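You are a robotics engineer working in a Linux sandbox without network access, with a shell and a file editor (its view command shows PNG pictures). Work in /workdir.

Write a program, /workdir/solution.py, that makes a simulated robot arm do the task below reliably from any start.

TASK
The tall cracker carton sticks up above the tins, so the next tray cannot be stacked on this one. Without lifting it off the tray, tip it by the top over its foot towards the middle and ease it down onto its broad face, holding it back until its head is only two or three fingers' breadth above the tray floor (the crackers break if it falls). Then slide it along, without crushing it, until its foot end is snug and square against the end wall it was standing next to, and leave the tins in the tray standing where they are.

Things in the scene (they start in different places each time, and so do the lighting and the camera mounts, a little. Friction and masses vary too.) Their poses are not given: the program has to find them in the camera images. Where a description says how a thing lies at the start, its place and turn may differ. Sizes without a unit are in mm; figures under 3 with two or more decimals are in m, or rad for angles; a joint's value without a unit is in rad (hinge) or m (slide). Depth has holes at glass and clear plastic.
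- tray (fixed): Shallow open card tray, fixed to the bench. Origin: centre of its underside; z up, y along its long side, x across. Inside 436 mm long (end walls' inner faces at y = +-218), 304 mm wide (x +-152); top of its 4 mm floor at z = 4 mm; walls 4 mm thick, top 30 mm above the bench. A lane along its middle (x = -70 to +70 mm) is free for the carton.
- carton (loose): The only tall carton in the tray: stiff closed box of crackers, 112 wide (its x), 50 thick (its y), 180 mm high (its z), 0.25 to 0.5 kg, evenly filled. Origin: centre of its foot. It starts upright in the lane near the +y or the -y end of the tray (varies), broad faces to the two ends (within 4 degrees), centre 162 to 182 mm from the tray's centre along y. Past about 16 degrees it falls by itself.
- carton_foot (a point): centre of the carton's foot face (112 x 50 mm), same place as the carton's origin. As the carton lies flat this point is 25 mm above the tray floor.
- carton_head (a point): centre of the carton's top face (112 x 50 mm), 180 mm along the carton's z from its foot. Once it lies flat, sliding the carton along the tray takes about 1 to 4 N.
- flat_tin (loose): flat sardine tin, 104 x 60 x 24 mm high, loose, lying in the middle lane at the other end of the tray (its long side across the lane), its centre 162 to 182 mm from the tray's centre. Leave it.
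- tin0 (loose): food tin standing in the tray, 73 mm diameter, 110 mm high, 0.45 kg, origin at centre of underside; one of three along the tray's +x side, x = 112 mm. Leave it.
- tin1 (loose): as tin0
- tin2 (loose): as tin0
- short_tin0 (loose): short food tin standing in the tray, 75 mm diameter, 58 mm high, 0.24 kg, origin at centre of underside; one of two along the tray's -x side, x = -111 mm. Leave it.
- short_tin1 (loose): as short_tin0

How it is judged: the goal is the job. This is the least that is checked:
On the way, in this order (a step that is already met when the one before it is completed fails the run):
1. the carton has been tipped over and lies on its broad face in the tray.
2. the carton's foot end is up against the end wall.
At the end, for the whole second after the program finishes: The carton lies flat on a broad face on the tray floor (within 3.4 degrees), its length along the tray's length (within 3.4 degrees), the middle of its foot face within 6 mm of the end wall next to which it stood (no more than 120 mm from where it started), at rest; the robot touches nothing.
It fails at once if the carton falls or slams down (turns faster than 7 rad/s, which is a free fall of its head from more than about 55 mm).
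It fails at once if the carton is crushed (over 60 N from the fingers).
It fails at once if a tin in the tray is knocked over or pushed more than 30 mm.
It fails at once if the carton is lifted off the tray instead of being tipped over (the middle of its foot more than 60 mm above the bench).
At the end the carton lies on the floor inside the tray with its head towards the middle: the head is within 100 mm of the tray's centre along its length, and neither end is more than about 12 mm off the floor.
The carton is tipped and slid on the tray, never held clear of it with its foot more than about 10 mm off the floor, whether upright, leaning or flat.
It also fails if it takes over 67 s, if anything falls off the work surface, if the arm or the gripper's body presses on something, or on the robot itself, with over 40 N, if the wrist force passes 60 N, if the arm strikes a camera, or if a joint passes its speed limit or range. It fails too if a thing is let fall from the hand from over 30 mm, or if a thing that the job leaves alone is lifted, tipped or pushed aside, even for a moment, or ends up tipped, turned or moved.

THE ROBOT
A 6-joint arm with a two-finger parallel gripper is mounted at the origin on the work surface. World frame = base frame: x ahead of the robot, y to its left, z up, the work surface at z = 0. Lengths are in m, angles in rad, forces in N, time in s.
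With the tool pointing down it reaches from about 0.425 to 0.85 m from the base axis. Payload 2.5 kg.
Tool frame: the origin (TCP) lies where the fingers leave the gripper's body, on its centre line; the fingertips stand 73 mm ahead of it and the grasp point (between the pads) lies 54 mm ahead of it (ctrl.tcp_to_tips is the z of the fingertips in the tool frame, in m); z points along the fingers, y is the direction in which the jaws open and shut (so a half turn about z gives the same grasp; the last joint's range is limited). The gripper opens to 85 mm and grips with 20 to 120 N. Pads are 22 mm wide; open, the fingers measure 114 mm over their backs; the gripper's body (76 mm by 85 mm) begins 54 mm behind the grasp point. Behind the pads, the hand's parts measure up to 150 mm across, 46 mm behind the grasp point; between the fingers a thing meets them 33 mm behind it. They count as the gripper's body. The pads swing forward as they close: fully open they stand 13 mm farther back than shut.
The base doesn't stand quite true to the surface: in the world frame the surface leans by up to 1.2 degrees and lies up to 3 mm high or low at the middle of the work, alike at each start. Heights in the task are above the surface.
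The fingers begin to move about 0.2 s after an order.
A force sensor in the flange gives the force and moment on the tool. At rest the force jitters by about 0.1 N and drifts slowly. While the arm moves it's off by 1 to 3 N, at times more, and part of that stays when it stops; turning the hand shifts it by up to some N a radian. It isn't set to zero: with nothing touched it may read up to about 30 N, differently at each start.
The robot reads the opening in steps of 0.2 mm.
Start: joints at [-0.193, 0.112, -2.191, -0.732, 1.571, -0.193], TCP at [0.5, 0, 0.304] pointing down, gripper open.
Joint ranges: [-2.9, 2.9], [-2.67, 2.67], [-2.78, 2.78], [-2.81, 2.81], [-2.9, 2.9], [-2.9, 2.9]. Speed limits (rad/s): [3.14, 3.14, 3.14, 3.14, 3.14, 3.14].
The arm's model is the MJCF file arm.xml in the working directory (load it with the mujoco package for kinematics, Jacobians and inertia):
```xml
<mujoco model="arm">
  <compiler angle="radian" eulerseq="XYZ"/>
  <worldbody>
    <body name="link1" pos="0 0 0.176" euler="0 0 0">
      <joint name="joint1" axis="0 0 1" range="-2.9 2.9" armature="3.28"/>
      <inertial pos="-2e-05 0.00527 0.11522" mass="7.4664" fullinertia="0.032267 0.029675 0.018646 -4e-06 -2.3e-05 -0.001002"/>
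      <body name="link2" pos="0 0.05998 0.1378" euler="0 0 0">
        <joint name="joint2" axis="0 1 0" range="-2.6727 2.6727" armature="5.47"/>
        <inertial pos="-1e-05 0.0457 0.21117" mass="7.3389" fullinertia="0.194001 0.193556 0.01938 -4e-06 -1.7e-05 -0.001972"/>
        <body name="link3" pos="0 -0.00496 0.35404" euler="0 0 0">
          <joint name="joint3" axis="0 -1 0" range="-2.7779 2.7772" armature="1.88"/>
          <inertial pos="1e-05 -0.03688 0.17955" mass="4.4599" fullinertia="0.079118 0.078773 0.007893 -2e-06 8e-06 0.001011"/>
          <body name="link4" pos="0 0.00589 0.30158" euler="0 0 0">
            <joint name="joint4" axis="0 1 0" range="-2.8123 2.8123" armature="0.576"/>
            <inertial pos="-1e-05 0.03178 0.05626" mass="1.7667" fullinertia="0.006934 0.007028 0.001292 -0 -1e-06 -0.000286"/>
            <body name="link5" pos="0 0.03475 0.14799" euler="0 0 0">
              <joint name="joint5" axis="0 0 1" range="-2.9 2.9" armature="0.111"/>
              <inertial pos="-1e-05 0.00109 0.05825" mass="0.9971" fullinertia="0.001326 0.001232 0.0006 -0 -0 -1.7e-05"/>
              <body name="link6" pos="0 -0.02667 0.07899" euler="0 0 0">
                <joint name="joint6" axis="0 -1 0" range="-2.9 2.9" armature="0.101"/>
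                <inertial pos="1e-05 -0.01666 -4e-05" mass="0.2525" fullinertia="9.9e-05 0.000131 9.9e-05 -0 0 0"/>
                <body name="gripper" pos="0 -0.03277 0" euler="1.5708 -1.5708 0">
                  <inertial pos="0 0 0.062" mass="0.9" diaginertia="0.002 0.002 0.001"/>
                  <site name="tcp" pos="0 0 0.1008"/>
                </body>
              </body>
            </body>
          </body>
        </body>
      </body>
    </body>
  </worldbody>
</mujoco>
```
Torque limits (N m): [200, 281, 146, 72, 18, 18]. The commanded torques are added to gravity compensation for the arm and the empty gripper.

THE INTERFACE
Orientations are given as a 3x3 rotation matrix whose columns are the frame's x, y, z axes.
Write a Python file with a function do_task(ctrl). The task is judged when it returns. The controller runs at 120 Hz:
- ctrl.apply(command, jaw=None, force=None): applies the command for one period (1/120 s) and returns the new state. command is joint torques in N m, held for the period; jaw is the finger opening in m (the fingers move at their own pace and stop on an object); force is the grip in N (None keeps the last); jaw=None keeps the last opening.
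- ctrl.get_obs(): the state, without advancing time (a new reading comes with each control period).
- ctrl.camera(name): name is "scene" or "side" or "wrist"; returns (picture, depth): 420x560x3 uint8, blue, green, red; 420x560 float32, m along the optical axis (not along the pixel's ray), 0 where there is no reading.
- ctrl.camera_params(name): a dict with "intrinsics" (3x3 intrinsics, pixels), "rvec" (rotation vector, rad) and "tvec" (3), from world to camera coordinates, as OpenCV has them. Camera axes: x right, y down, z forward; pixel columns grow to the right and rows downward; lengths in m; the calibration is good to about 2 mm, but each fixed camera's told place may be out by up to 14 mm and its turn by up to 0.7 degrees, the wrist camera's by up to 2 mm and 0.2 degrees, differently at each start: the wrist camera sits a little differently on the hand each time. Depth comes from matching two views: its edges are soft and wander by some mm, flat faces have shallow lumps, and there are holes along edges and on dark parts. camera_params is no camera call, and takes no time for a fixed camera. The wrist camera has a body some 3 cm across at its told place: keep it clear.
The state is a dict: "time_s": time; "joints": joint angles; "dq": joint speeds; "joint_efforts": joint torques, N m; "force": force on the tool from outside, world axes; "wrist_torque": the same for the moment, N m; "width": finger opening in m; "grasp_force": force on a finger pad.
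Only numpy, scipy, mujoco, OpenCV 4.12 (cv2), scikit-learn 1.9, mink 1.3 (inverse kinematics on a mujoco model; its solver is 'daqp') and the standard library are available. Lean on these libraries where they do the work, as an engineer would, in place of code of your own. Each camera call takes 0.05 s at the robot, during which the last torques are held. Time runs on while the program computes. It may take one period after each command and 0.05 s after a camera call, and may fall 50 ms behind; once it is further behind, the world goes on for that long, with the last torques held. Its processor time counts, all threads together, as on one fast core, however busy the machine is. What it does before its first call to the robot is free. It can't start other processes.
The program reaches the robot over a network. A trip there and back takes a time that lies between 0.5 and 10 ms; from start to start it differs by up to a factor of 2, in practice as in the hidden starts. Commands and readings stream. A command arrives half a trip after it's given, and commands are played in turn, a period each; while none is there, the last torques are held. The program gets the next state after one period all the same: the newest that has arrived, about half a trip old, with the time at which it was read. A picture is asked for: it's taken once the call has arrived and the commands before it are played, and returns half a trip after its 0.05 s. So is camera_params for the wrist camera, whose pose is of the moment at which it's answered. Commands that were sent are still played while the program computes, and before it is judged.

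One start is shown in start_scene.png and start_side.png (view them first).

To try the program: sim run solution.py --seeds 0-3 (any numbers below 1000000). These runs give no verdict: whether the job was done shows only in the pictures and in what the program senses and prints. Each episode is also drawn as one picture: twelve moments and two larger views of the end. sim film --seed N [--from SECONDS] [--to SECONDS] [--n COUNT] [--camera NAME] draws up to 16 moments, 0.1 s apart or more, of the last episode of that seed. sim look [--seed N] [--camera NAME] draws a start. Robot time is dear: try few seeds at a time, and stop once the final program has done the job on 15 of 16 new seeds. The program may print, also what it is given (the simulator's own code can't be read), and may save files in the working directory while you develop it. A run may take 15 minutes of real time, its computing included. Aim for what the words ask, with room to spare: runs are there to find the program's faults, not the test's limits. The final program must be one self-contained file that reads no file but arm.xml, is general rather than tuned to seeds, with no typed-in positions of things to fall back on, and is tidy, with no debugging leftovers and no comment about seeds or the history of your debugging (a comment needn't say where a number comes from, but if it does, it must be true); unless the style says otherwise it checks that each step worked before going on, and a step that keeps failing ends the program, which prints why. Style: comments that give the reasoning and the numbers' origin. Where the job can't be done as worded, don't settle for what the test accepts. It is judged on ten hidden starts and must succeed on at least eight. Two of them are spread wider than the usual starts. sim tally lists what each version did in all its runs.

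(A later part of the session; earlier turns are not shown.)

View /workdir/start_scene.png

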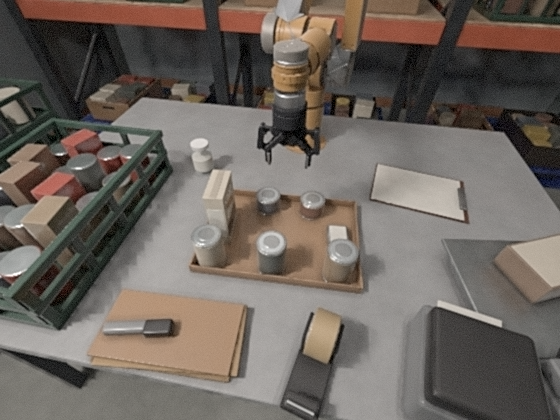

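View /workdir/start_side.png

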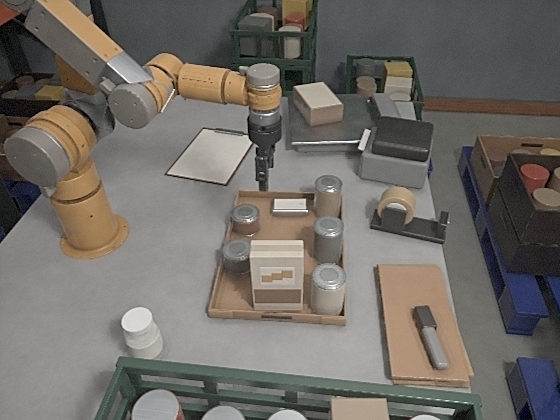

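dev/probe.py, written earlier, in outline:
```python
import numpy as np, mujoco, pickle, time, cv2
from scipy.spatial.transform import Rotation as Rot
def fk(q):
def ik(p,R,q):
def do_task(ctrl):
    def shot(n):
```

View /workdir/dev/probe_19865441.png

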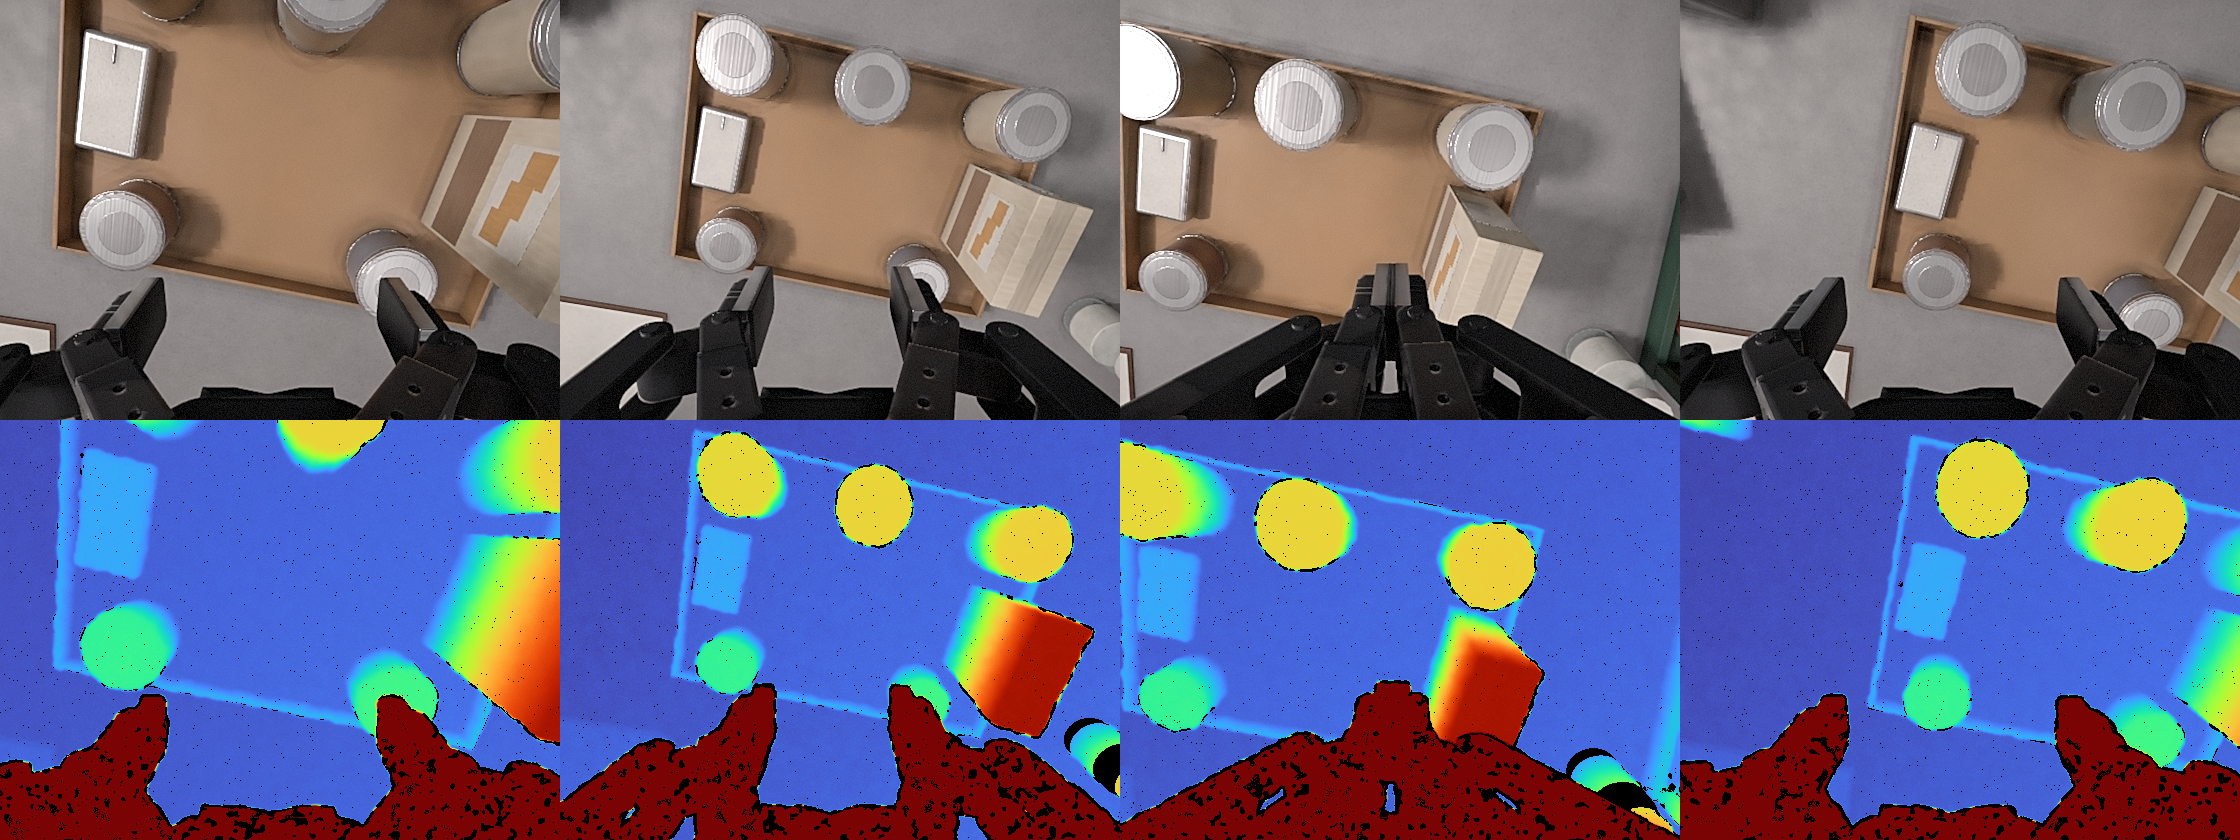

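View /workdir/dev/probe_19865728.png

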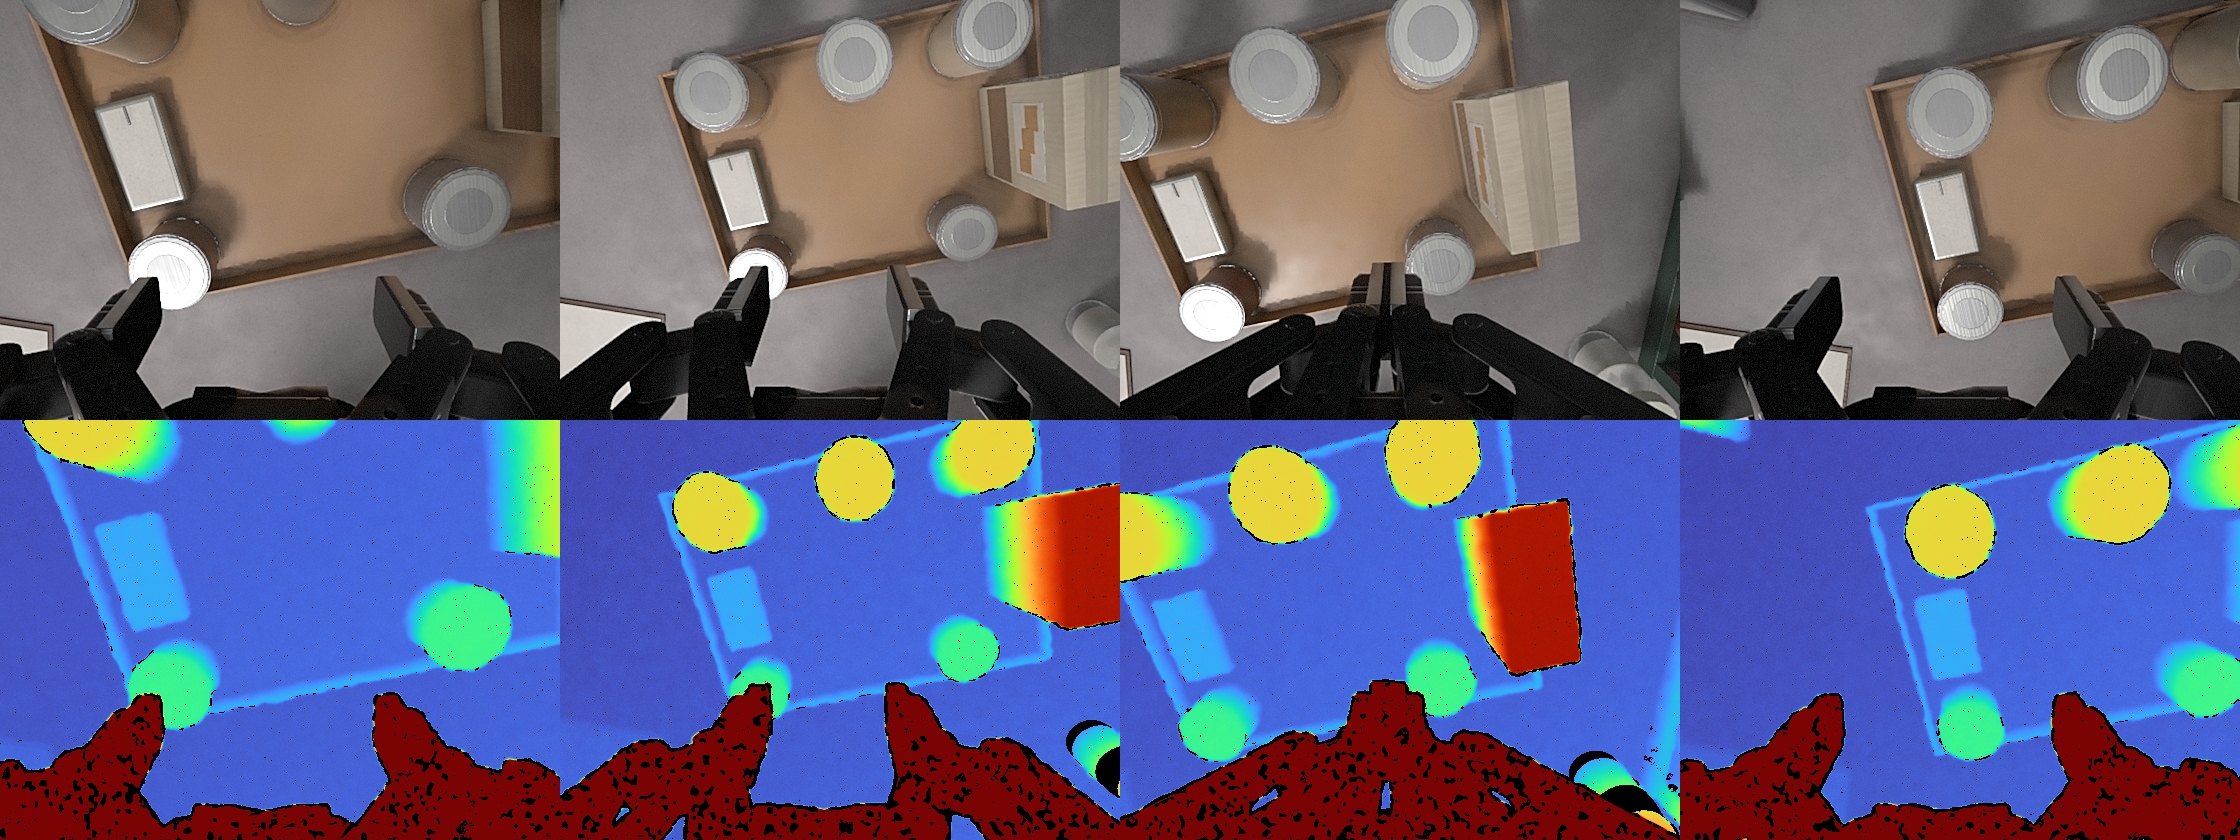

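```bash
cd /workdir; cat > dev/kin.py <<'E'
import sys,glob; sys.path.insert(0,'dev')
from probe import *
np.set_printoptions(precision=3,suppress=True,linewidth=170)
q0=np.array([-0.193, 0.112, -2.191, -0.732, 1.571, -0.193])
for phi in (45,52,60):
 for end in (1,-1):
  for yaw in (-22,0,22):
   for cy in (-.05,.05):
    Rz=Rot.from_euler('z',yaw,degrees=True).as_matrix(); c=np.array([.6,cy,0])
    q=q0
    for f in np.linspace(0,phi,6):
        R=Rz@Rot.from_euler('x',end*f,degrees=True).as_matrix()@np.diag([1,-1,-1.])
        tip=c+Rz@np.array([0,-end*.03,.02]); 
        up=R[:,1]*np.sign(R[2,1]+1e-9) if f else 0
        q=ik(tip+up*.0425-R[:,2]*.06,R,q)
    p,B,_,_=fk(q); cam=p+B@[.07,0,-.07]
    print(phi,end,yaw,cy,q,'j4',d.xpos[4],'j5',d.xpos[5][2].round(3),'j6',d.xpos[6][2].round(3),'cam',Rz.T@(cam-c))
o=pickle.load(open(sorted(glob.glob('dev/probe_*.pkl'))[0],'rb'))
ims=[]
for n,im,dp,cp,q in o['shots']:
    if n!='wrist':continue
    R=cv2.Rodrigues(np.array(cp['rvec']))[0]; c=-R.T@np.array(cp['tvec']);K=np.array(cp['intrinsics'])
    v,u=np.mgrid[:420,:560]; P=np.stack([(u-K[0,2])/K[0,0]*dp,(v-K[1,2])/K[1,1]*dp,dp],-1)@R+c
    p,B,_,_=fk(q); T=((P-p)@B)[(dp>0)&(dp<.17)]
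    T=T[(T[:,0]>0.005)]
    I=np.zeros((520,800,3),'u1')
    for k in range(-100,101,10): cv2.line(I,(400+4*k,0),(400+4*k,520),(60,60,60) if k%50 else (0,0,160)); cv2.line(I,(0,160+4*k),(800,160+4*k),(60,60,60) if k%50 else (0,0,160))
    a=np.clip((T[:,1]*4000+400).astype(int),0,799);b=np.clip((T[:,2]*4000+160).astype(int),0,519)
    I[b,a]=cv2.applyColorMap(np.clip(T[:,0]/.04*255,0,255).astype('u1'),cv2.COLORMAP_TURBO)[:,0]; ims.append(I)
cv2.imwrite('m.png',np.vstack([np.hstack(ims[:2]),np.hstack(ims[2:])]))
E
python dev/kin.py
```

View /workdir/m.png

```text
45 1 -22 -0.05 [-0.511  0.915 -2.02  -1.238  2.348 -0.179] j4 [ 0.328 -0.114  0.234] j5 0.216 j6 0.187 cam [ 0.07  -0.092  0.142]
45 1 -22 0.05 [-0.347  1.021 -2.078 -1.565  2.356  0.052] j4 [ 0.317 -0.05   0.197] j5 0.203 j6 0.187 cam [ 0.07  -0.092  0.142]
45 1 0 -0.05 [-0.482  0.82  -1.754 -0.569  2.248 -0.637] j4 [ 0.401 -0.141  0.301] j5 0.239 j6 0.187 cam [ 0.07  -0.092  0.142]
45 1 0 0.05 [-0.332  0.835 -1.885 -0.834  2.303 -0.454] j4 [ 0.385 -0.068  0.276] j5 0.23 j6 0.187 cam [ 0.07  -0.092  0.142]
45 1 22 -0.05 [-0.427  0.875 -1.428 -0.106  2.08  -0.979] j4 [ 0.477 -0.15   0.339] j5 0.252 j6 0.187 cam [ 0.07  -0.092  0.142]
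45 1 22 0.05 [-0.287  0.841 -1.569 -0.283  2.158 -0.843] j4 [ 0.464 -0.073  0.326] j5 0.247 j6 0.187 cam [ 0.07  -0.092  0.142]
45 -1 -22 -0.05 [-0.002  0.896 -1.651 -0.619  0.855  0.517] j4 [0.446 0.06  0.285] j5 0.233 j6 0.187 cam [0.07  0.092 0.142]
45 -1 -22 0.05 [ 0.147  0.899 -1.517 -0.377  0.915  0.693] j4 [0.463 0.13  0.308] j5 0.241 j6 0.187 cam [0.07  0.092 0.142]
45 -1 0 -0.05 [ 0.017  1.011 -1.88  -1.304  0.786  0.024] j4 [0.374 0.067 0.21 ] j5 0.207 j6 0.187 cam [0.07  0.092 0.142]
45 -1 0 0.05 [ 0.179  0.938 -1.801 -0.993  0.801  0.25 ] j4 [0.386 0.132 0.246] j5 0.22 j6 0.187 cam [0.07  0.092 0.142]
45 -1 22 -0.05 [-0.002  1.245 -1.918 -1.952  0.857 -0.522] j4 [0.329 0.06  0.126] j5 0.178 j6 0.187 cam [0.07  0.092 0.142]
45 -1 22 0.05 [ 0.177  1.142 -1.923 -1.696  0.806 -0.288] j4 [0.329 0.121 0.16 ] j5 0.19 j6 0.187 cam [0.07  0.092 0.142]
52 1 -22 -0.05 [-0.549  0.912 -2.012 -1.146  2.461 -0.265] j4 [ 0.326 -0.128  0.236] j5 0.205 j6 0.173 cam [ 0.07  -0.106  0.134]
52 1 -22 0.05 [-0.388  1.044 -2.083 -1.552  2.478 -0.006] j4 [ 0.31  -0.061  0.19 ] j5 0.189 j6 0.173 cam [ 0.07  -0.106  0.134]
52 1 0 -0.05 [-0.512  0.834 -1.668 -0.371  2.328 -0.74 ] j4 [ 0.415 -0.163  0.31 ] j5 0.231 j6 0.173 cam [ 0.07  -0.106  0.134]
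52 1 0 0.05 [-0.366  0.833 -1.835 -0.668  2.398 -0.557] j4 [ 0.395 -0.086  0.284] j5 0.222 j6 0.173 cam [ 0.07  -0.106  0.134]
52 1 22 -0.05 [-0.448  0.938 -1.265  0.126  2.13  -1.06 ] j4 [ 0.503 -0.174  0.345] j5 0.243 j6 0.173 cam [ 0.07  -0.106  0.134]
52 1 22 0.05 [-0.312  0.882 -1.439 -0.063  2.22  -0.936] j4 [ 0.489 -0.094  0.333] j5 0.239 j6 0.173 cam [ 0.07  -0.106  0.134]
52 -1 -22 -0.05 [ 0.028  0.916 -1.558 -0.43   0.764  0.617] j4 [0.466 0.074 0.293] j5 0.225 j6 0.173 cam [0.07  0.106 0.134]
52 -1 -22 0.05 [ 0.174  0.939 -1.385 -0.158  0.839  0.793] j4 [0.487 0.148 0.316] j5 0.233 j6 0.173 cam [0.07  0.106 0.134]
52 -1 0 -0.05 [ 0.053  1.03  -1.857 -1.249  0.665  0.085] j4 [0.376 0.081 0.204] j5 0.194 j6 0.173 cam [0.07  0.106 0.134]
52 -1 0 0.05 [ 0.213  0.945 -1.757 -0.867  0.692  0.337] j4 [0.393 0.147 0.248] j5 0.21 j6 0.173 cam [0.07  0.106 0.134]
52 -1 22 -0.05 [ 0.035  1.327 -1.862 -2.031  0.737 -0.534] j4 [0.327 0.072 0.098] j5 0.157 j6 0.173 cam [0.07  0.106 0.134]
52 -1 22 0.05 [ 0.215  1.199 -1.892 -1.732  0.681 -0.27 ] j4 [0.324 0.133 0.141] j5 0.172 j6 0.173 cam [0.07  0.106 0.134]
60 1 -22 -0.05 [-0.588  0.9   -1.987 -0.98   2.583 -0.392] j4 [ 0.328 -0.145  0.242] j5 0.193 j6 0.154 cam [ 0.07  -0.121  0.122]
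60 1 -22 0.05 [-0.429  1.063 -2.085 -1.499  2.616 -0.089] j4 [ 0.305 -0.072  0.184] j5 0.173 j6 0.154 cam [ 0.07  -0.121  0.122]
60 1 0 -0.05 [-0.542  0.872 -1.534 -0.106  2.407 -0.878] j4 [ 0.437 -0.192  0.318] j5 0.22 j6 0.154 cam [ 0.07  -0.121  0.122]
60 1 0 0.05 [-0.399  0.84  -1.746 -0.423  2.494 -0.701] j4 [ 0.413 -0.108  0.294] j5 0.211 j6 0.154 cam [ 0.07  -0.121  0.122]
60 1 22 -0.05 [-0.469  1.042 -1.031  0.414  2.177 -1.159] j4 [ 0.536 -0.204  0.347] j5 0.23 j6 0.154 cam [ 0.07  -0.121  0.122]
60 1 22 0.05 [-0.337  0.958 -1.25   0.214  2.279 -1.053] j4 [ 0.522 -0.118  0.338] j5 0.226 j6 0.154 cam [ 0.07  -0.121  0.122]
60 -1 -22 -0.05 [ 0.058  0.955 -1.416 -0.163  0.672  0.758] j4 [0.495 0.09  0.302] j5 0.214 j6 0.154 cam [0.07  0.121 0.122]
60 -1 -22 0.05 [ 0.201  1.012 -1.188  0.133  0.764  0.924] j4 [0.521 0.168 0.324] j5 0.222 j6 0.154 cam [0.07  0.121 0.122]
60 -1 0 -0.05 [ 0.089  1.043 -1.828 -1.148  0.53   0.176] j4 [0.38  0.095 0.201] j5 0.179 j6 0.154 cam [0.07  0.121 0.122]
60 -1 0 0.05 [ 0.246  0.951 -1.687 -0.668  0.574  0.466] j4 [0.406 0.165 0.255] j5 0.198 j6 0.154 cam [0.07  0.121 0.122]
60 -1 22 -0.05 [ 0.074  1.434 -1.766 -2.115  0.601 -0.569] j4 [0.328 0.085 0.061] j5 0.13 j6 0.154 cam [0.07  0.121 0.122]
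60 -1 22 0.05 [ 0.254  1.27  -1.845 -1.766  0.538 -0.256] j4 [0.32  0.146 0.117] j5 0.15 j6 0.154 cam [0.07  0.121 0.122]
```

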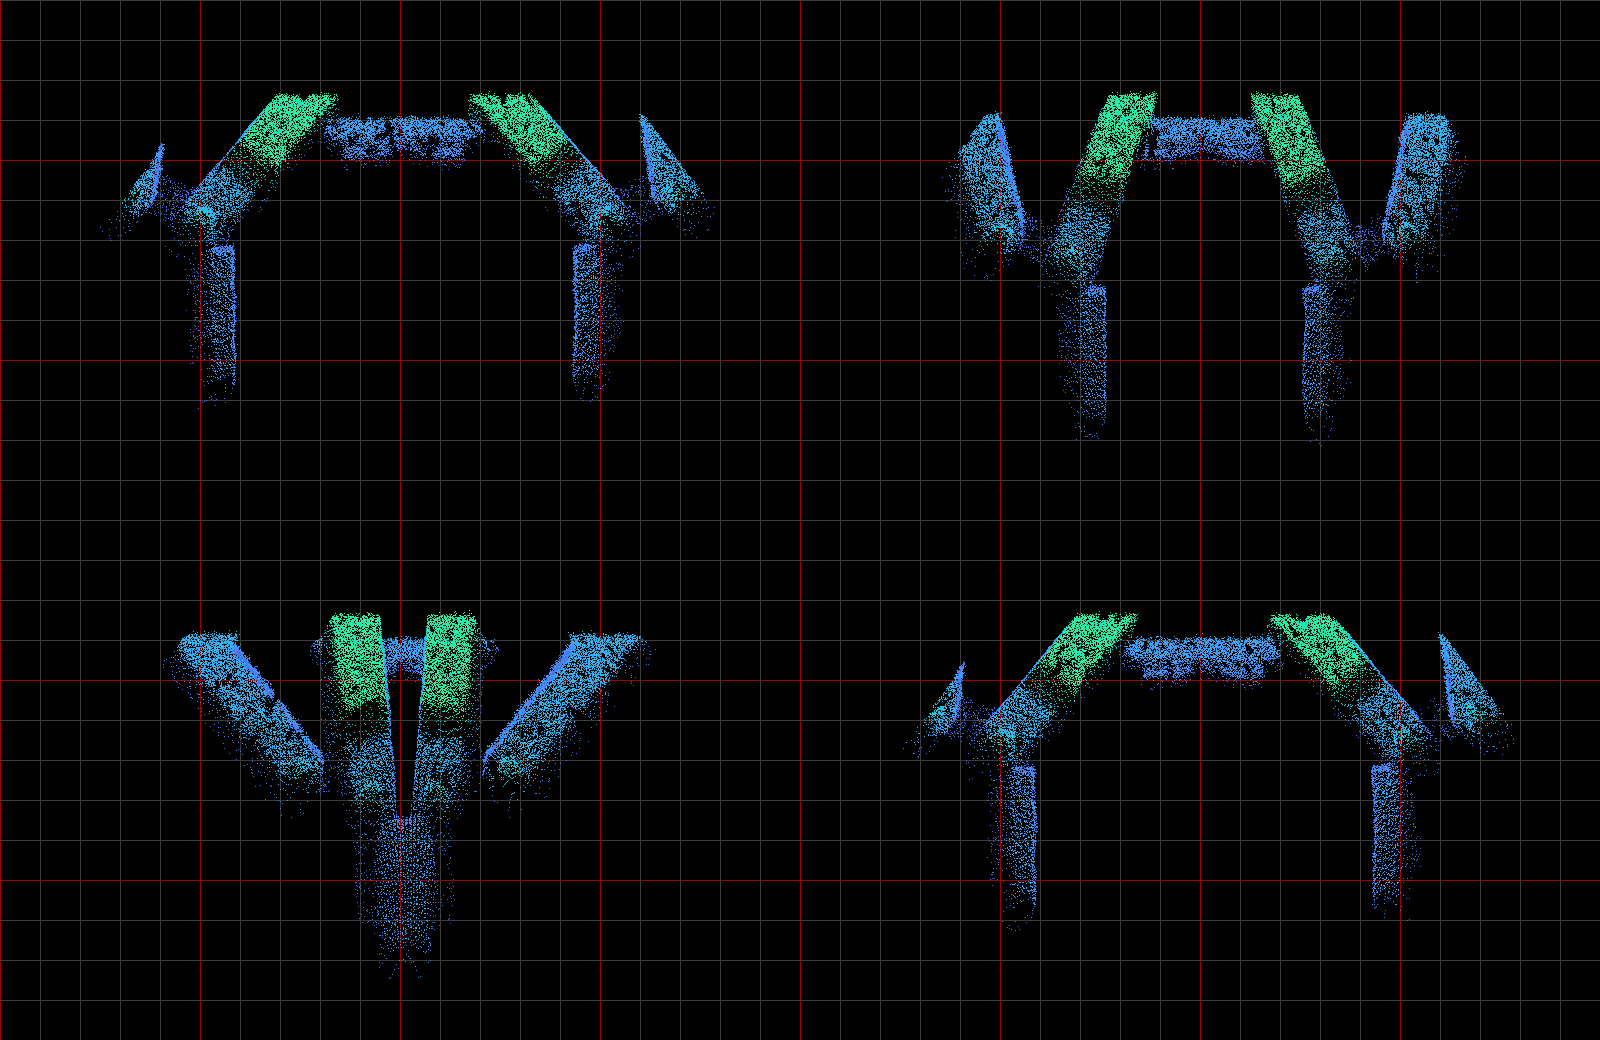

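```bash
cd /workdir; cat > solution.py <<'E'
"""Tip the cracker carton onto its broad face and slide it against the tray's end wall.

The carton can only be gripped across its thickness, so one finger ends up underneath it,
and the hand is too bulky to follow it all the way down. Hence:

1. Find the tray and the carton with the wrist camera (the best calibrated of the three).
2. Pinch the carton's top, square it with the tray, and swing it over its foot edge.
3. With the hand leaning 50 degrees, open the jaws. The head now rests on the lower pad.
   Lower that pad almost to the floor, then draw it out: the head runs down it like a ramp.
4. Push the head with two spread fingers, which keeps the carton square, until the wall is felt.

Unless said otherwise, poses are in the tray frame: origin at the centre of the floor's top,
x across (away from the robot, towards the tall tins), y along the tray, z up.
`end` is +1 or -1, the sign of y at the carton's end wall. Units: m, rad, N, s.
"""
import os
from collections import namedtuple

import cv2
import mink
import mujoco
import numpy as np
from scipy.optimize import least_squares
from scipy.spatial.transform import Rotation

DT = 1 / 120

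# Sizes from the task description.
WIDTH, THICK, LENGTH = 0.112, 0.050, 0.180   # carton
HALF_X, HALF_Y = 0.152, 0.218                # inner faces of the tray's walls
WALL, FLOOR, RIM = 0.004, 0.004, 0.030       # wall and floor thickness; rim above the bench
LANE = 0.070                                 # half width of the free lane
JAW_OPEN = 0.085
GRIP = 20.0              # the gripper's least force; the carton is crushed at 60 N

# Choices for the motion.
BITE = 0.024             # carton between the pads: two thirds of their 37 mm length
# Final lean of the hand. The lower pad is then a 40 degree ramp, about the friction angle of
# rubber, so the head's weight on it neither kicks the foot away nor drags it along. More lean
# would bring the wrist camera down to the tall tins and the knuckles down to the floor.
HAND_LEAN = np.radians(50)
TIP_HEIGHT = 0.014       # lowest height of the lower pad's tip; the finger's back hangs ~7 mm lower
# The wrist camera reaches 85 mm to the side and the tall tins begin at x = 75.5 mm, so the
# hand works a little on the near side of the lane.
HAND_X = -0.012
PUSH_JAW = 0.050         # spread enough to steer the carton, narrow enough to pass the tins
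PUSH_HEIGHT = 0.016      # fingertips below the rim's 26 mm, so the wall cannot lever the head up
WALL_FORCE = 10.0        # sliding takes up to 4 N and the sensor errs by up to 3 N in motion
BUMP_FORCE = 25.0        # more than this is never intended; the limits are 40 and 60 N

DOWN = np.diag([1.0, -1.0, -1.0])            # tool pointing down, jaws along y, camera towards +x

Carton = namedtuple("Carton", "x y yaw")     # centre of its uppermost face, and its turn


class Failure(Exception):
    """A step did not work and it is not safe or useful to go on."""


def turn(axis, angle):
    return Rotation.from_euler(axis, angle).as_matrix()


def pose(position=(0, 0, 0), rotation=np.eye(3)):
    matrix = np.eye(4)
    matrix[:3, :3], matrix[:3, 3] = rotation, position
    return matrix


def to_frame(frame, points):
    return (points - frame[:3, 3]) @ frame[:3, :3]


def ease(s):
    """Minimum-jerk progress from 0 to 1."""
    s = min(max(s, 0.0), 1.0)
    return s ** 3 * (10 - 15 * s + 6 * s * s)


# ---------------------------------------------------------------- perception

def point_cloud(depth, params):
    """World point of every pixel; NaN where there is no reading."""
    k = np.asarray(params["intrinsics"])
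    rotation = cv2.Rodrigues(np.asarray(params["rvec"], float))[0]
    z = np.where(depth > 0, depth, np.nan)
    row, col = np.indices(depth.shape)
    local = np.dstack([(col - k[0, 2]) / k[0, 0] * z, (row - k[1, 2]) / k[1, 1] * z, z])
    return (local - np.ravel(params["tvec"])) @ rotation


def fit_plane(points, bands, start=(0.0, 0.0, 0.0)):
    """Coefficients of z = a x + b y + c, refitted to the points within ever narrower bands."""
    design = np.c_[points[:, :2], np.ones(len(points))]
    plane = np.asarray(start)
    for band in bands:
        near = np.abs(design @ plane - points[:, 2]) < band
        if near.sum() < 200:
            raise Failure("too little of a flat surface is in view")
        plane = np.linalg.lstsq(design[near], points[near, 2], rcond=None)[0]
    return plane


def plane_frame(plane):
    """Frame that lies in a nearly level plane, at x = y = 0."""
    normal = np.array([-plane[0], -plane[1], 1.0])
    return pose((0, 0, plane[2]), Rotation.align_vectors([normal], [[0, 0, 1]])[0].as_matrix())


def search_tray(cloud):
    """Rough tray frame in the world: the best match of the rim's outline at the rim's height."""
    points = cloud.reshape(-1, 3)
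    # The bench lies within 3 mm and 1.2 degrees of z = 0.
    bench = plane_frame(fit_plane(points[::7], (0.015, 0.008, 0.005)))
    points = to_frame(bench, points)
    rim = points[(points[:, 2] > 0.013) & (points[:, 2] < RIM + 0.005), :2]
    if len(rim) < 500:
        raise Failure("the tray's rim is not in view")
    cell, radius, size = 0.005, 60, 260          # the outline fits a 0.3 m radius; the map is 1.3 m
    corner = np.median(rim, axis=0) - cell * size / 2
    edges = [c + cell * np.arange(size + 1) for c in corner]
    seen = np.float32(np.histogram2d(rim[:, 1], rim[:, 0], edges[::-1])[0] > 0)
    seen = cv2.GaussianBlur(seen, (0, 0), 1.0)
    best = (-np.inf,)
    for degrees in range(-60, 61, 2):
        # Reward the outline and penalise the bare bench just outside it, so that a heap of
        # other things of that height does not match.
        outline = np.zeros((2 * radius + 1,) * 2, np.float32)
        for margin, weight in ((WALL / 2, 1.0), (0.025, -0.5)):
            sides = (2 * (HALF_X + margin) / cell, 2 * (HALF_Y + margin) / cell)
            box = cv2.boxPoints(((radius, radius), sides, degrees))
            cv2.polylines(outline, [np.int32(np.round(box))], True, weight)
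        _, score, _, place = cv2.minMaxLoc(cv2.matchTemplate(seen, outline, cv2.TM_CCORR))
        best = max(best, (score, degrees, place))
    centre = corner + cell * (np.array(best[2]) + radius + 0.5)
    return bench @ pose((*centre, FLOOR), turn("z", np.radians(best[1])))


def refine_tray(tray, *clouds):
    """Tray frame fitted to the floor (height and lean) and to the walls (place and turn)."""
    world = np.concatenate([cloud.reshape(-1, 3) for cloud in clouds])
    points = to_frame(tray, world)
    inside = (np.abs(points[:, :2]) < (HALF_X - 0.015, HALF_Y - 0.015)).all(axis=1)
    tray = tray @ plane_frame(fit_plane(points[inside][::5], (0.008, 0.004, 0.002)))
    points = to_frame(tray, world)
    # The upper part of the walls only: lower down, soft depth edges smear them into the floor.
    rim = points[(points[:, 2] > 0.014) & (points[:, 2] < RIM), :2]

    def off_wall(fit, xy):
        local = (xy - fit[:2]) @ turn("z", fit[2])[:2, :2]
        return np.max(np.abs(local) - (HALF_X + WALL / 2, HALF_Y + WALL / 2), axis=1)

    fit = np.zeros(3)
    for band in (0.012, 0.006):
        near = rim[np.abs(off_wall(fit, rim)) < band]
        if len(near) < 500:
            raise Failure("the tray's walls were not found")
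        fit = least_squares(off_wall, fit, args=(near,), loss="soft_l1", f_scale=0.002).x
    return tray @ pose((*fit[:2], 0), turn("z", fit[2]))


def lane_patch(tray, cloud, low, high):
    """Points of the largest connected patch in the lane between two heights, if any."""
    points = to_frame(tray, cloud)
    x, y, z = np.moveaxis(points, -1, 0)
    mask = (np.abs(x) < LANE + 0.005) & (np.abs(y) < HALF_Y + 0.005) & (z > low) & (z < high)
    # Close pinholes in the depth, then drop the thin bands that cross the sides of taller things.
    solid = cv2.morphologyEx(np.uint8(mask), cv2.MORPH_CLOSE, np.ones((3, 3)))
    solid = cv2.morphologyEx(solid, cv2.MORPH_OPEN, np.ones((11, 11)))
    count, labels, stats, _ = cv2.connectedComponentsWithStats(solid)
    if count < 2:
        return None
    return points[mask & (labels == 1 + np.argmax(stats[1:, cv2.CC_STAT_AREA]))]


def find_carton(tray, cloud, height, depth):
    """The carton, if a level face WIDTH across by `depth` along is seen at this height."""
    face = lane_patch(tray, cloud, height - 0.006, height + 0.006)
    if face is None:
        return None
    xy = face[:, :2]

    def outline(yaw):
        # Percentiles rather than extremes, since depth edges wander by some mm.
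        return np.percentile(xy @ turn("z", yaw)[:2, :2], (1, 99), axis=0)

    yaw = min(np.radians(np.arange(-15, 15.1, 0.25)), key=lambda a: np.diff(outline(a), axis=0).prod())
    low, high = outline(yaw)
    if np.abs(high - low - (WIDTH, depth)).max() > 0.015:
        return None
    return Carton(*turn("z", yaw)[:2, :2] @ (low + high) / 2, yaw)


# ---------------------------------------------------------------- arm

class Arm:
    """Stiff position control of the tool. Poses and forces are given in `self.frame`."""

    # Gains per unit inertia: 20 rad/s, damping 0.8, which leaves phase for some 20 ms of delay.
    KP, KD, KI = 400.0, 32.0, 2000.0
    # Dry friction: the torques left standing after trial moves (joint 5 taken to be like joint 6).
    FRICTION = np.array([2.7, 5.5, 2.4, 1.55, 0.35, 0.35])

    def __init__(self, ctrl):
        self.model = mujoco.MjModel.from_xml_path("arm.xml")
        self.reference = mink.Configuration(self.model)
        self.task = mink.FrameTask("tcp", "site", position_cost=1.0, orientation_cost=0.3)
        self.limits = [mink.ConfigurationLimit(self.model, min_distance_from_limits=0.05),
                       mink.VelocityLimit(self.model, {f"joint{i}": 2.0 for i in range(1, 7)})]
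        self.ctrl = ctrl
        self.obs = ctrl.get_obs()
        self.reference.update(np.array(self.obs["joints"]))
        self.frame = np.eye(4)
        self.integral = np.zeros(6)
        self.jaw = JAW_OPEN
        self.smooth_force = np.array(self.obs["force"])
        self.force_zero = self.smooth_force.copy()

    @property
    def pose(self):
        """The commanded tool pose."""
        world = self.reference.get_transform_frame_to_world("tcp", "site").as_matrix()
        return np.linalg.inv(self.frame) @ world

    @property
    def force(self):
        return (self.smooth_force - self.force_zero) @ self.frame[:3, :3]

    def tips(self, opening):
        """Tool z of the fingertips. They swing on a link: this arc gives the stated 13 mm
        between shut and open."""
        def reach(gap):
            return np.sqrt(0.057 ** 2 - (gap / 2 - 0.0055) ** 2)
        return self.ctrl.tcp_to_tips + reach(opening) - reach(0.0)

    def step(self, target):
        """One control period towards a tool pose."""
        self.task.set_target(mink.SE3.from_matrix(self.frame @ target))
        speed = mink.solve_ik(self.reference, [self.task], DT, "daqp", damping=1e-8, limits=self.limits)
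        error = self.reference.q - self.obs["joints"]
        self.reference.integrate_inplace(speed, DT)
        inertia = self.reference.get_inertia_matrix()
        # The integral is there for friction only; clamped, it cannot wind up against a contact.
        self.integral = np.clip(self.integral + self.KI * DT * inertia @ error, -self.FRICTION, self.FRICTION)
        torque = (inertia @ (self.KP * error + self.KD * (speed - self.obs["dq"]))
                  + self.integral + 0.8 * self.FRICTION * np.tanh(speed / 0.005))
        self.obs = self.ctrl.apply(torque, jaw=self.jaw, force=GRIP)
        self.smooth_force += 0.25 * (self.obs["force"] - self.smooth_force)

    def follow(self, path, duration, until=lambda: False):
        """Track path(s) as s eases from 0 to 1. True if `until` ended the move early."""
        steps = int(duration / DT)
        for i in range(1, steps + 1):
            self.step(path(ease(i / steps)))
            if until():
                return True
            if np.linalg.norm(self.force) > BUMP_FORCE:
                raise Failure(f"the hand met an unexpected force of {np.round(self.force)} N")
        return False

    def move(self, goal, duration=None, until=lambda: False):
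        """Straight move; by default at a mean 0.2 m/s or 0.8 rad/s."""
        start = self.pose
        shift = goal[:3, 3] - start[:3, 3]
        spin = Rotation.from_matrix(goal[:3, :3] @ start[:3, :3].T).as_rotvec()
        duration = duration or max(0.7, np.linalg.norm(shift) / 0.2, np.linalg.norm(spin) / 0.8)
        return self.follow(
            lambda s: pose(start[:3, 3] + s * shift, Rotation.from_rotvec(s * spin).as_matrix() @ start[:3, :3]),
            duration, until)

    def shift(self, offset, duration=None, until=lambda: False):
        return self.move(pose(offset) @ self.pose, duration, until)

    def hold(self, duration, until=lambda: False):
        return self.move(self.pose, duration, until)

    def tare(self):
        self.hold(0.25)
        self.force_zero = self.smooth_force.copy()

    def look(self):
        """Wrist camera cloud. Joint friction holds the arm while torques are not being sent."""
        self.hold(0.3)
        self.obs = self.ctrl.apply(np.zeros(6))
        depth = self.ctrl.camera("wrist")[1]
        return point_cloud(depth, self.ctrl.camera_params("wrist"))


# ---------------------------------------------------------------- the job

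def view_from(arm, y, height):
    """Cloud from above the lane. The camera looks 16 degrees back towards the fingers, which hide
    the near part of the picture; with the hand at x = -20 mm both long walls are in view."""
    arm.move(pose((-0.02, y, height), DOWN))
    return arm.look()


def survey(arm):
    """Set the arm's frame to the tray's and return the upright carton."""
    # From 0.45 m up, the camera takes in the part of the bench that the arm can work on.
    arm.move(pose(arm.pose[:3, 3] + (0.07, 0, 0.16), DOWN))
    wide = arm.look()
    arm.frame = refine_tray(search_tray(wide), wide)
    top = lane_patch(arm.frame, wide, LENGTH - 0.05, LENGTH + 0.01)
    if top is None:
        raise Failure("no tall carton stands in the tray")
    for height in (0.36, 0.40):
        close = view_from(arm, np.median(top[:, 1]), height)
        arm.frame = refine_tray(arm.frame, wide, close)
        carton = find_carton(arm.frame, close, LENGTH, THICK)
        if carton:
            return carton
    raise Failure("the carton's top face could not be measured")


def pinch(arm, carton):
    """Grip the carton's top across its thickness. Returns the hand's pose relative to the
    centre of the carton's foot."""
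    foot = pose((carton.x, carton.y, 0), turn("z", carton.yaw))
    grip = pose((min(HAND_X - carton.x, 0), 0, LENGTH - BITE + arm.tips(THICK)), DOWN)
    arm.move(pose((0, 0, BITE + 0.02)) @ foot @ grip)
    arm.tare()
    if arm.move(foot @ grip, 1.0, until=lambda: arm.force[2] > 8):
        raise Failure("a finger landed on the carton's top")
    # Close gradually, so that the pad that touches first does not knock the carton.
    for arm.jaw in np.linspace(JAW_OPEN, THICK - 0.008, 120):
        arm.step(foot @ grip)
    arm.hold(0.5)
    if abs(arm.obs["width"] - THICK) > 0.005:
        raise Failure(f"the jaws closed to {arm.obs['width']:.3f} m, not on the carton")
    return grip


def tip(arm, carton, grip, end):
    """Square the pinched carton, then swing it over its foot edge to HAND_LEAN.
    Returns the point of that edge that is in line with the hand."""
    foot = pose((carton.x, carton.y, 0))
    arm.move(foot @ grip, 0.8)
    pivot = np.array([carton.x + grip[0, 3], carton.y - end * THICK / 2, 0])
    upright = pose(-pivot) @ foot @ grip
    rise = 0.0

    def path(s):
        # The grip is rigid, so a mm of error would lift the foot or dig it in. Trim the height to
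        # press down with 4 N: more than the sensor's error, so the foot stays on the floor.
        nonlocal rise
        rise = np.clip(rise + 0.001 * (arm.force[2] - 4.0) * DT, -0.006, 0.006)
        return pose(pivot + (0, 0, rise), turn("x", end * HAND_LEAN * s)) @ upright

    arm.follow(path, 4.5)
    if abs(arm.obs["width"] - THICK) > 0.005:
        raise Failure("the carton slipped out of the grip while it was being tipped")
    return pivot


def ease_down(arm, pivot, end):
    """Let the carton's head rest on the lower pad and carry it down until the pad is near the floor."""
    rotation = turn("x", end * HAND_LEAN) @ DOWN

    def to_tip(opening):
        """From the tool's origin to the lower pad's tip, on its inner face."""
        return rotation @ (0, end * opening / 2, arm.tips(opening))

    # Open slowly and move the hand to match, so that the lower pad stays where it is.
    opening = arm.obs["width"]
    pad_tip = arm.pose[:3, 3] + to_tip(opening)
    for arm.jaw in np.r_[np.linspace(THICK - 0.004, JAW_OPEN, 240), np.full(50, JAW_OPEN)]:
        opening += 0.15 * (arm.obs["width"] - opening)
        arm.step(pose(pad_tip - to_tip(opening), rotation))
    if opening < JAW_OPEN - 0.005:
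        raise Failure("the jaws did not open")

    # The head's lower edge swings on an arc about the pivot. Moving the pad with it keeps the
    # edge BITE up the pad, with nothing sliding.
    def edge(lean):
        return pivot + turn("x", end * lean) @ (0, 0, LENGTH)

    last_lean = np.arccos((TIP_HEIGHT + BITE * np.cos(HAND_LEAN)) / LENGTH)
    first = arm.pose
    # What is left of the height trim fades out, so the pad ends at its planned height.
    trim = np.array([0, 0, pad_tip[2] - edge(HAND_LEAN)[2] + BITE * np.cos(HAND_LEAN)])
    arm.follow(lambda s: pose(edge(HAND_LEAN + s * (last_lean - HAND_LEAN)) - edge(HAND_LEAN) - s * trim) @ first, 3.0)


def slip_out(arm, end):
    """Draw the lower finger out level, so the head runs down the pad and off its tip."""
    # The pad lets go after BITE * sin(lean) = 18 mm. The knuckles then are at least 30 mm from
    # the flat tin, which bounds the extra travel.
    for travel, duration in ((BITE * np.sin(HAND_LEAN) + 0.010, 2.5), (0.012, 1.0)):
        arm.shift((0, -end * travel, 0), duration)
        # Still on the finger, the carton would slope by over 4 degrees; do not lift it again.
        back = lane_patch(arm.frame, arm.look(), THICK - 0.008, THICK + 0.03)
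        if back is not None:
            plane = fit_plane(back, (0.03, 0.006, 0.003), start=(0, 0, THICK))
            if abs(plane[1]) < np.radians(2):
                arm.shift((0, -end * 0.015, 0.10))
                return
    raise Failure("the carton did not come to lie flat")


def inspect(arm, end):
    """The lying carton, with the tray frame refitted in the same picture so camera errors cancel."""
    for height in (0.33, 0.38):
        cloud = view_from(arm, end * 0.06, height)
        arm.frame = refine_tray(arm.frame, cloud)
        carton = find_carton(arm.frame, cloud, THICK, LENGTH)
        if carton:
            return carton
    raise Failure("the carton is not seen lying flat in the lane")


def slide(arm, carton, end):
    """Push the head with the edges of both pads until the foot meets the end wall."""
    pad_half_width = 0.011
    head_x = carton.x + end * np.sin(carton.yaw) * LENGTH / 2
    # As near the head's middle as the tins allow: the hand is about 140 mm across at their height.
    x = np.clip(head_x, HAND_X, -0.004)
    start_y = carton.y - end * (LENGTH / 2 + pad_half_width + 0.012)
    home_y = end * (HALF_Y - LENGTH - pad_half_width)
    z = PUSH_HEIGHT + arm.tips(PUSH_JAW)
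    rotation = turn("z", -end * np.pi / 2) @ DOWN    # jaws across the lane, camera to the rear

    def resisted():
        return -end * arm.force[1] > WALL_FORCE

    arm.jaw = PUSH_JAW
    arm.move(pose((x, start_y, z + 0.08), rotation))
    arm.tare()
    if arm.move(pose((x, start_y, z), rotation), 1.2, until=lambda: arm.force[2] > 8):
        raise Failure("the fingers met something on the way down behind the carton's head")
    arm.tare()
    # Quickly to 6 mm short of where the wall should stop it, then creep.
    near_y = home_y - end * 0.006
    stopped = False
    if end * (near_y - start_y) > 0:
        stopped = arm.move(pose((x, near_y, z), rotation), max(1.0, abs(near_y - start_y) / 0.03), resisted)
    if not stopped:
        arm.move(pose((x, home_y + end * 0.008, z), rotation), 3.0, resisted)
    felt = resisted() and abs(arm.pose[1, 3] - home_y) < 0.006
    arm.hold(0.3)
    arm.shift((0, -end * 0.010, 0))
    arm.shift((0, 0, 0.09))
    return felt


def run(arm):
    carton = survey(arm)
    end = np.sign(carton.y)
    grip = pinch(arm, carton)
    pivot = tip(arm, carton, grip, end)
    ease_down(arm, pivot, end)
    slip_out(arm, end)
    carton = inspect(arm, end)
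    for _ in range(2):
        felt = slide(arm, carton, end)
        carton = inspect(arm, end)
        gap = HALF_Y - end * carton.y - LENGTH / 2
        state = (f"wall {'felt' if felt else 'not felt'}, gap {gap * 1000:.1f} mm, "
                 f"{np.degrees(carton.yaw):.1f} degrees off square")
        if felt and gap < 0.003 and abs(carton.yaw) < np.radians(1.5):
            return state
    raise Failure(f"the carton is not snug against the wall: {state}")


def do_task(ctrl):
    arm = Arm(ctrl)
    try:
        print("Done:", run(arm))
    except Failure as failure:
        print("Stopped:", failure)
    ctrl.apply(np.zeros(6))
E
cat > dev/off.py <<'E'
import sys,glob,pickle,time; sys.path.insert(0,'.')
from solution import *
np.set_printoptions(precision=4,suppress=True,linewidth=170)
for f in sorted(glob.glob('dev/probe_*.pkl')):
    o=pickle.load(open(f,'rb'))
    C=[point_cloud(s[2],s[3]) for s in o['shots'] if s[0]=='wrist']
    for c in C:
        t=time.time(); a=search_tray(c); t1=time.time(); b=refine_tray(a,c); t2=time.time(); k=find_carton(b,c,LENGTH,THICK)
        top=lane_patch(b,c,.13,.19)
        print(a[:3,3],b[:3,3],Rotation.from_matrix(b[:3,:3]).as_euler('ZYX',degrees=True),k and np.array(k),None if top is None else np.percentile(top[:,2],90),np.array([t1-t,t2-t1,time.time()-t2]))
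E
python dev/off.py
```

```text
[ 0.5323 -0.0239  0.0098] [ 0.5358 -0.0272  0.0064] [-11.7729   0.3675  -0.6723] None 0.17699943040179167 [0.0704 0.0411 0.0143]
[ 0.5358 -0.0245  0.0077] [ 0.5348 -0.0271  0.0063] [-11.7787   0.3472  -0.673 ] [-0.0025 -0.167  -0.0654] 0.1810246193538955 [0.0651 0.03   0.0236]
[ 0.5362 -0.0257  0.0084] [ 0.5349 -0.0274  0.0062] [-11.8712   0.3636  -0.6799] None 0.18090726794061418 [0.0637 0.0284 0.0216]
[ 0.5334 -0.0252  0.0091] [ 0.5345 -0.026   0.0067] [-11.9018   0.3602  -0.6737] None None [0.0636 0.0267 0.0052]
[ 0.5554 -0.0367  0.0092] [ 0.5625 -0.042   0.0058] [12.871   0.6602 -0.3004] None None [0.0641 0.0307 0.0053]
[ 0.5585 -0.039   0.0072] [ 0.5615 -0.0417  0.0055] [12.8339  0.6542 -0.3043] [ 0.0016 -0.1781 -0.0044] 0.1814728868589603 [0.0636 0.0259 0.0286]
[ 0.5624 -0.0392  0.008 ] [ 0.5618 -0.0417  0.0058] [12.962   0.6486 -0.2863] [ 0.0009 -0.1803 -0.0175] 0.18158336426159988 [0.0642 0.0255 0.045 ]
[ 0.5619 -0.0393  0.0083] [ 0.5617 -0.042   0.0057] [12.7966  0.6418 -0.3021] None None [0.0646 0.0246 0.005 ]
```

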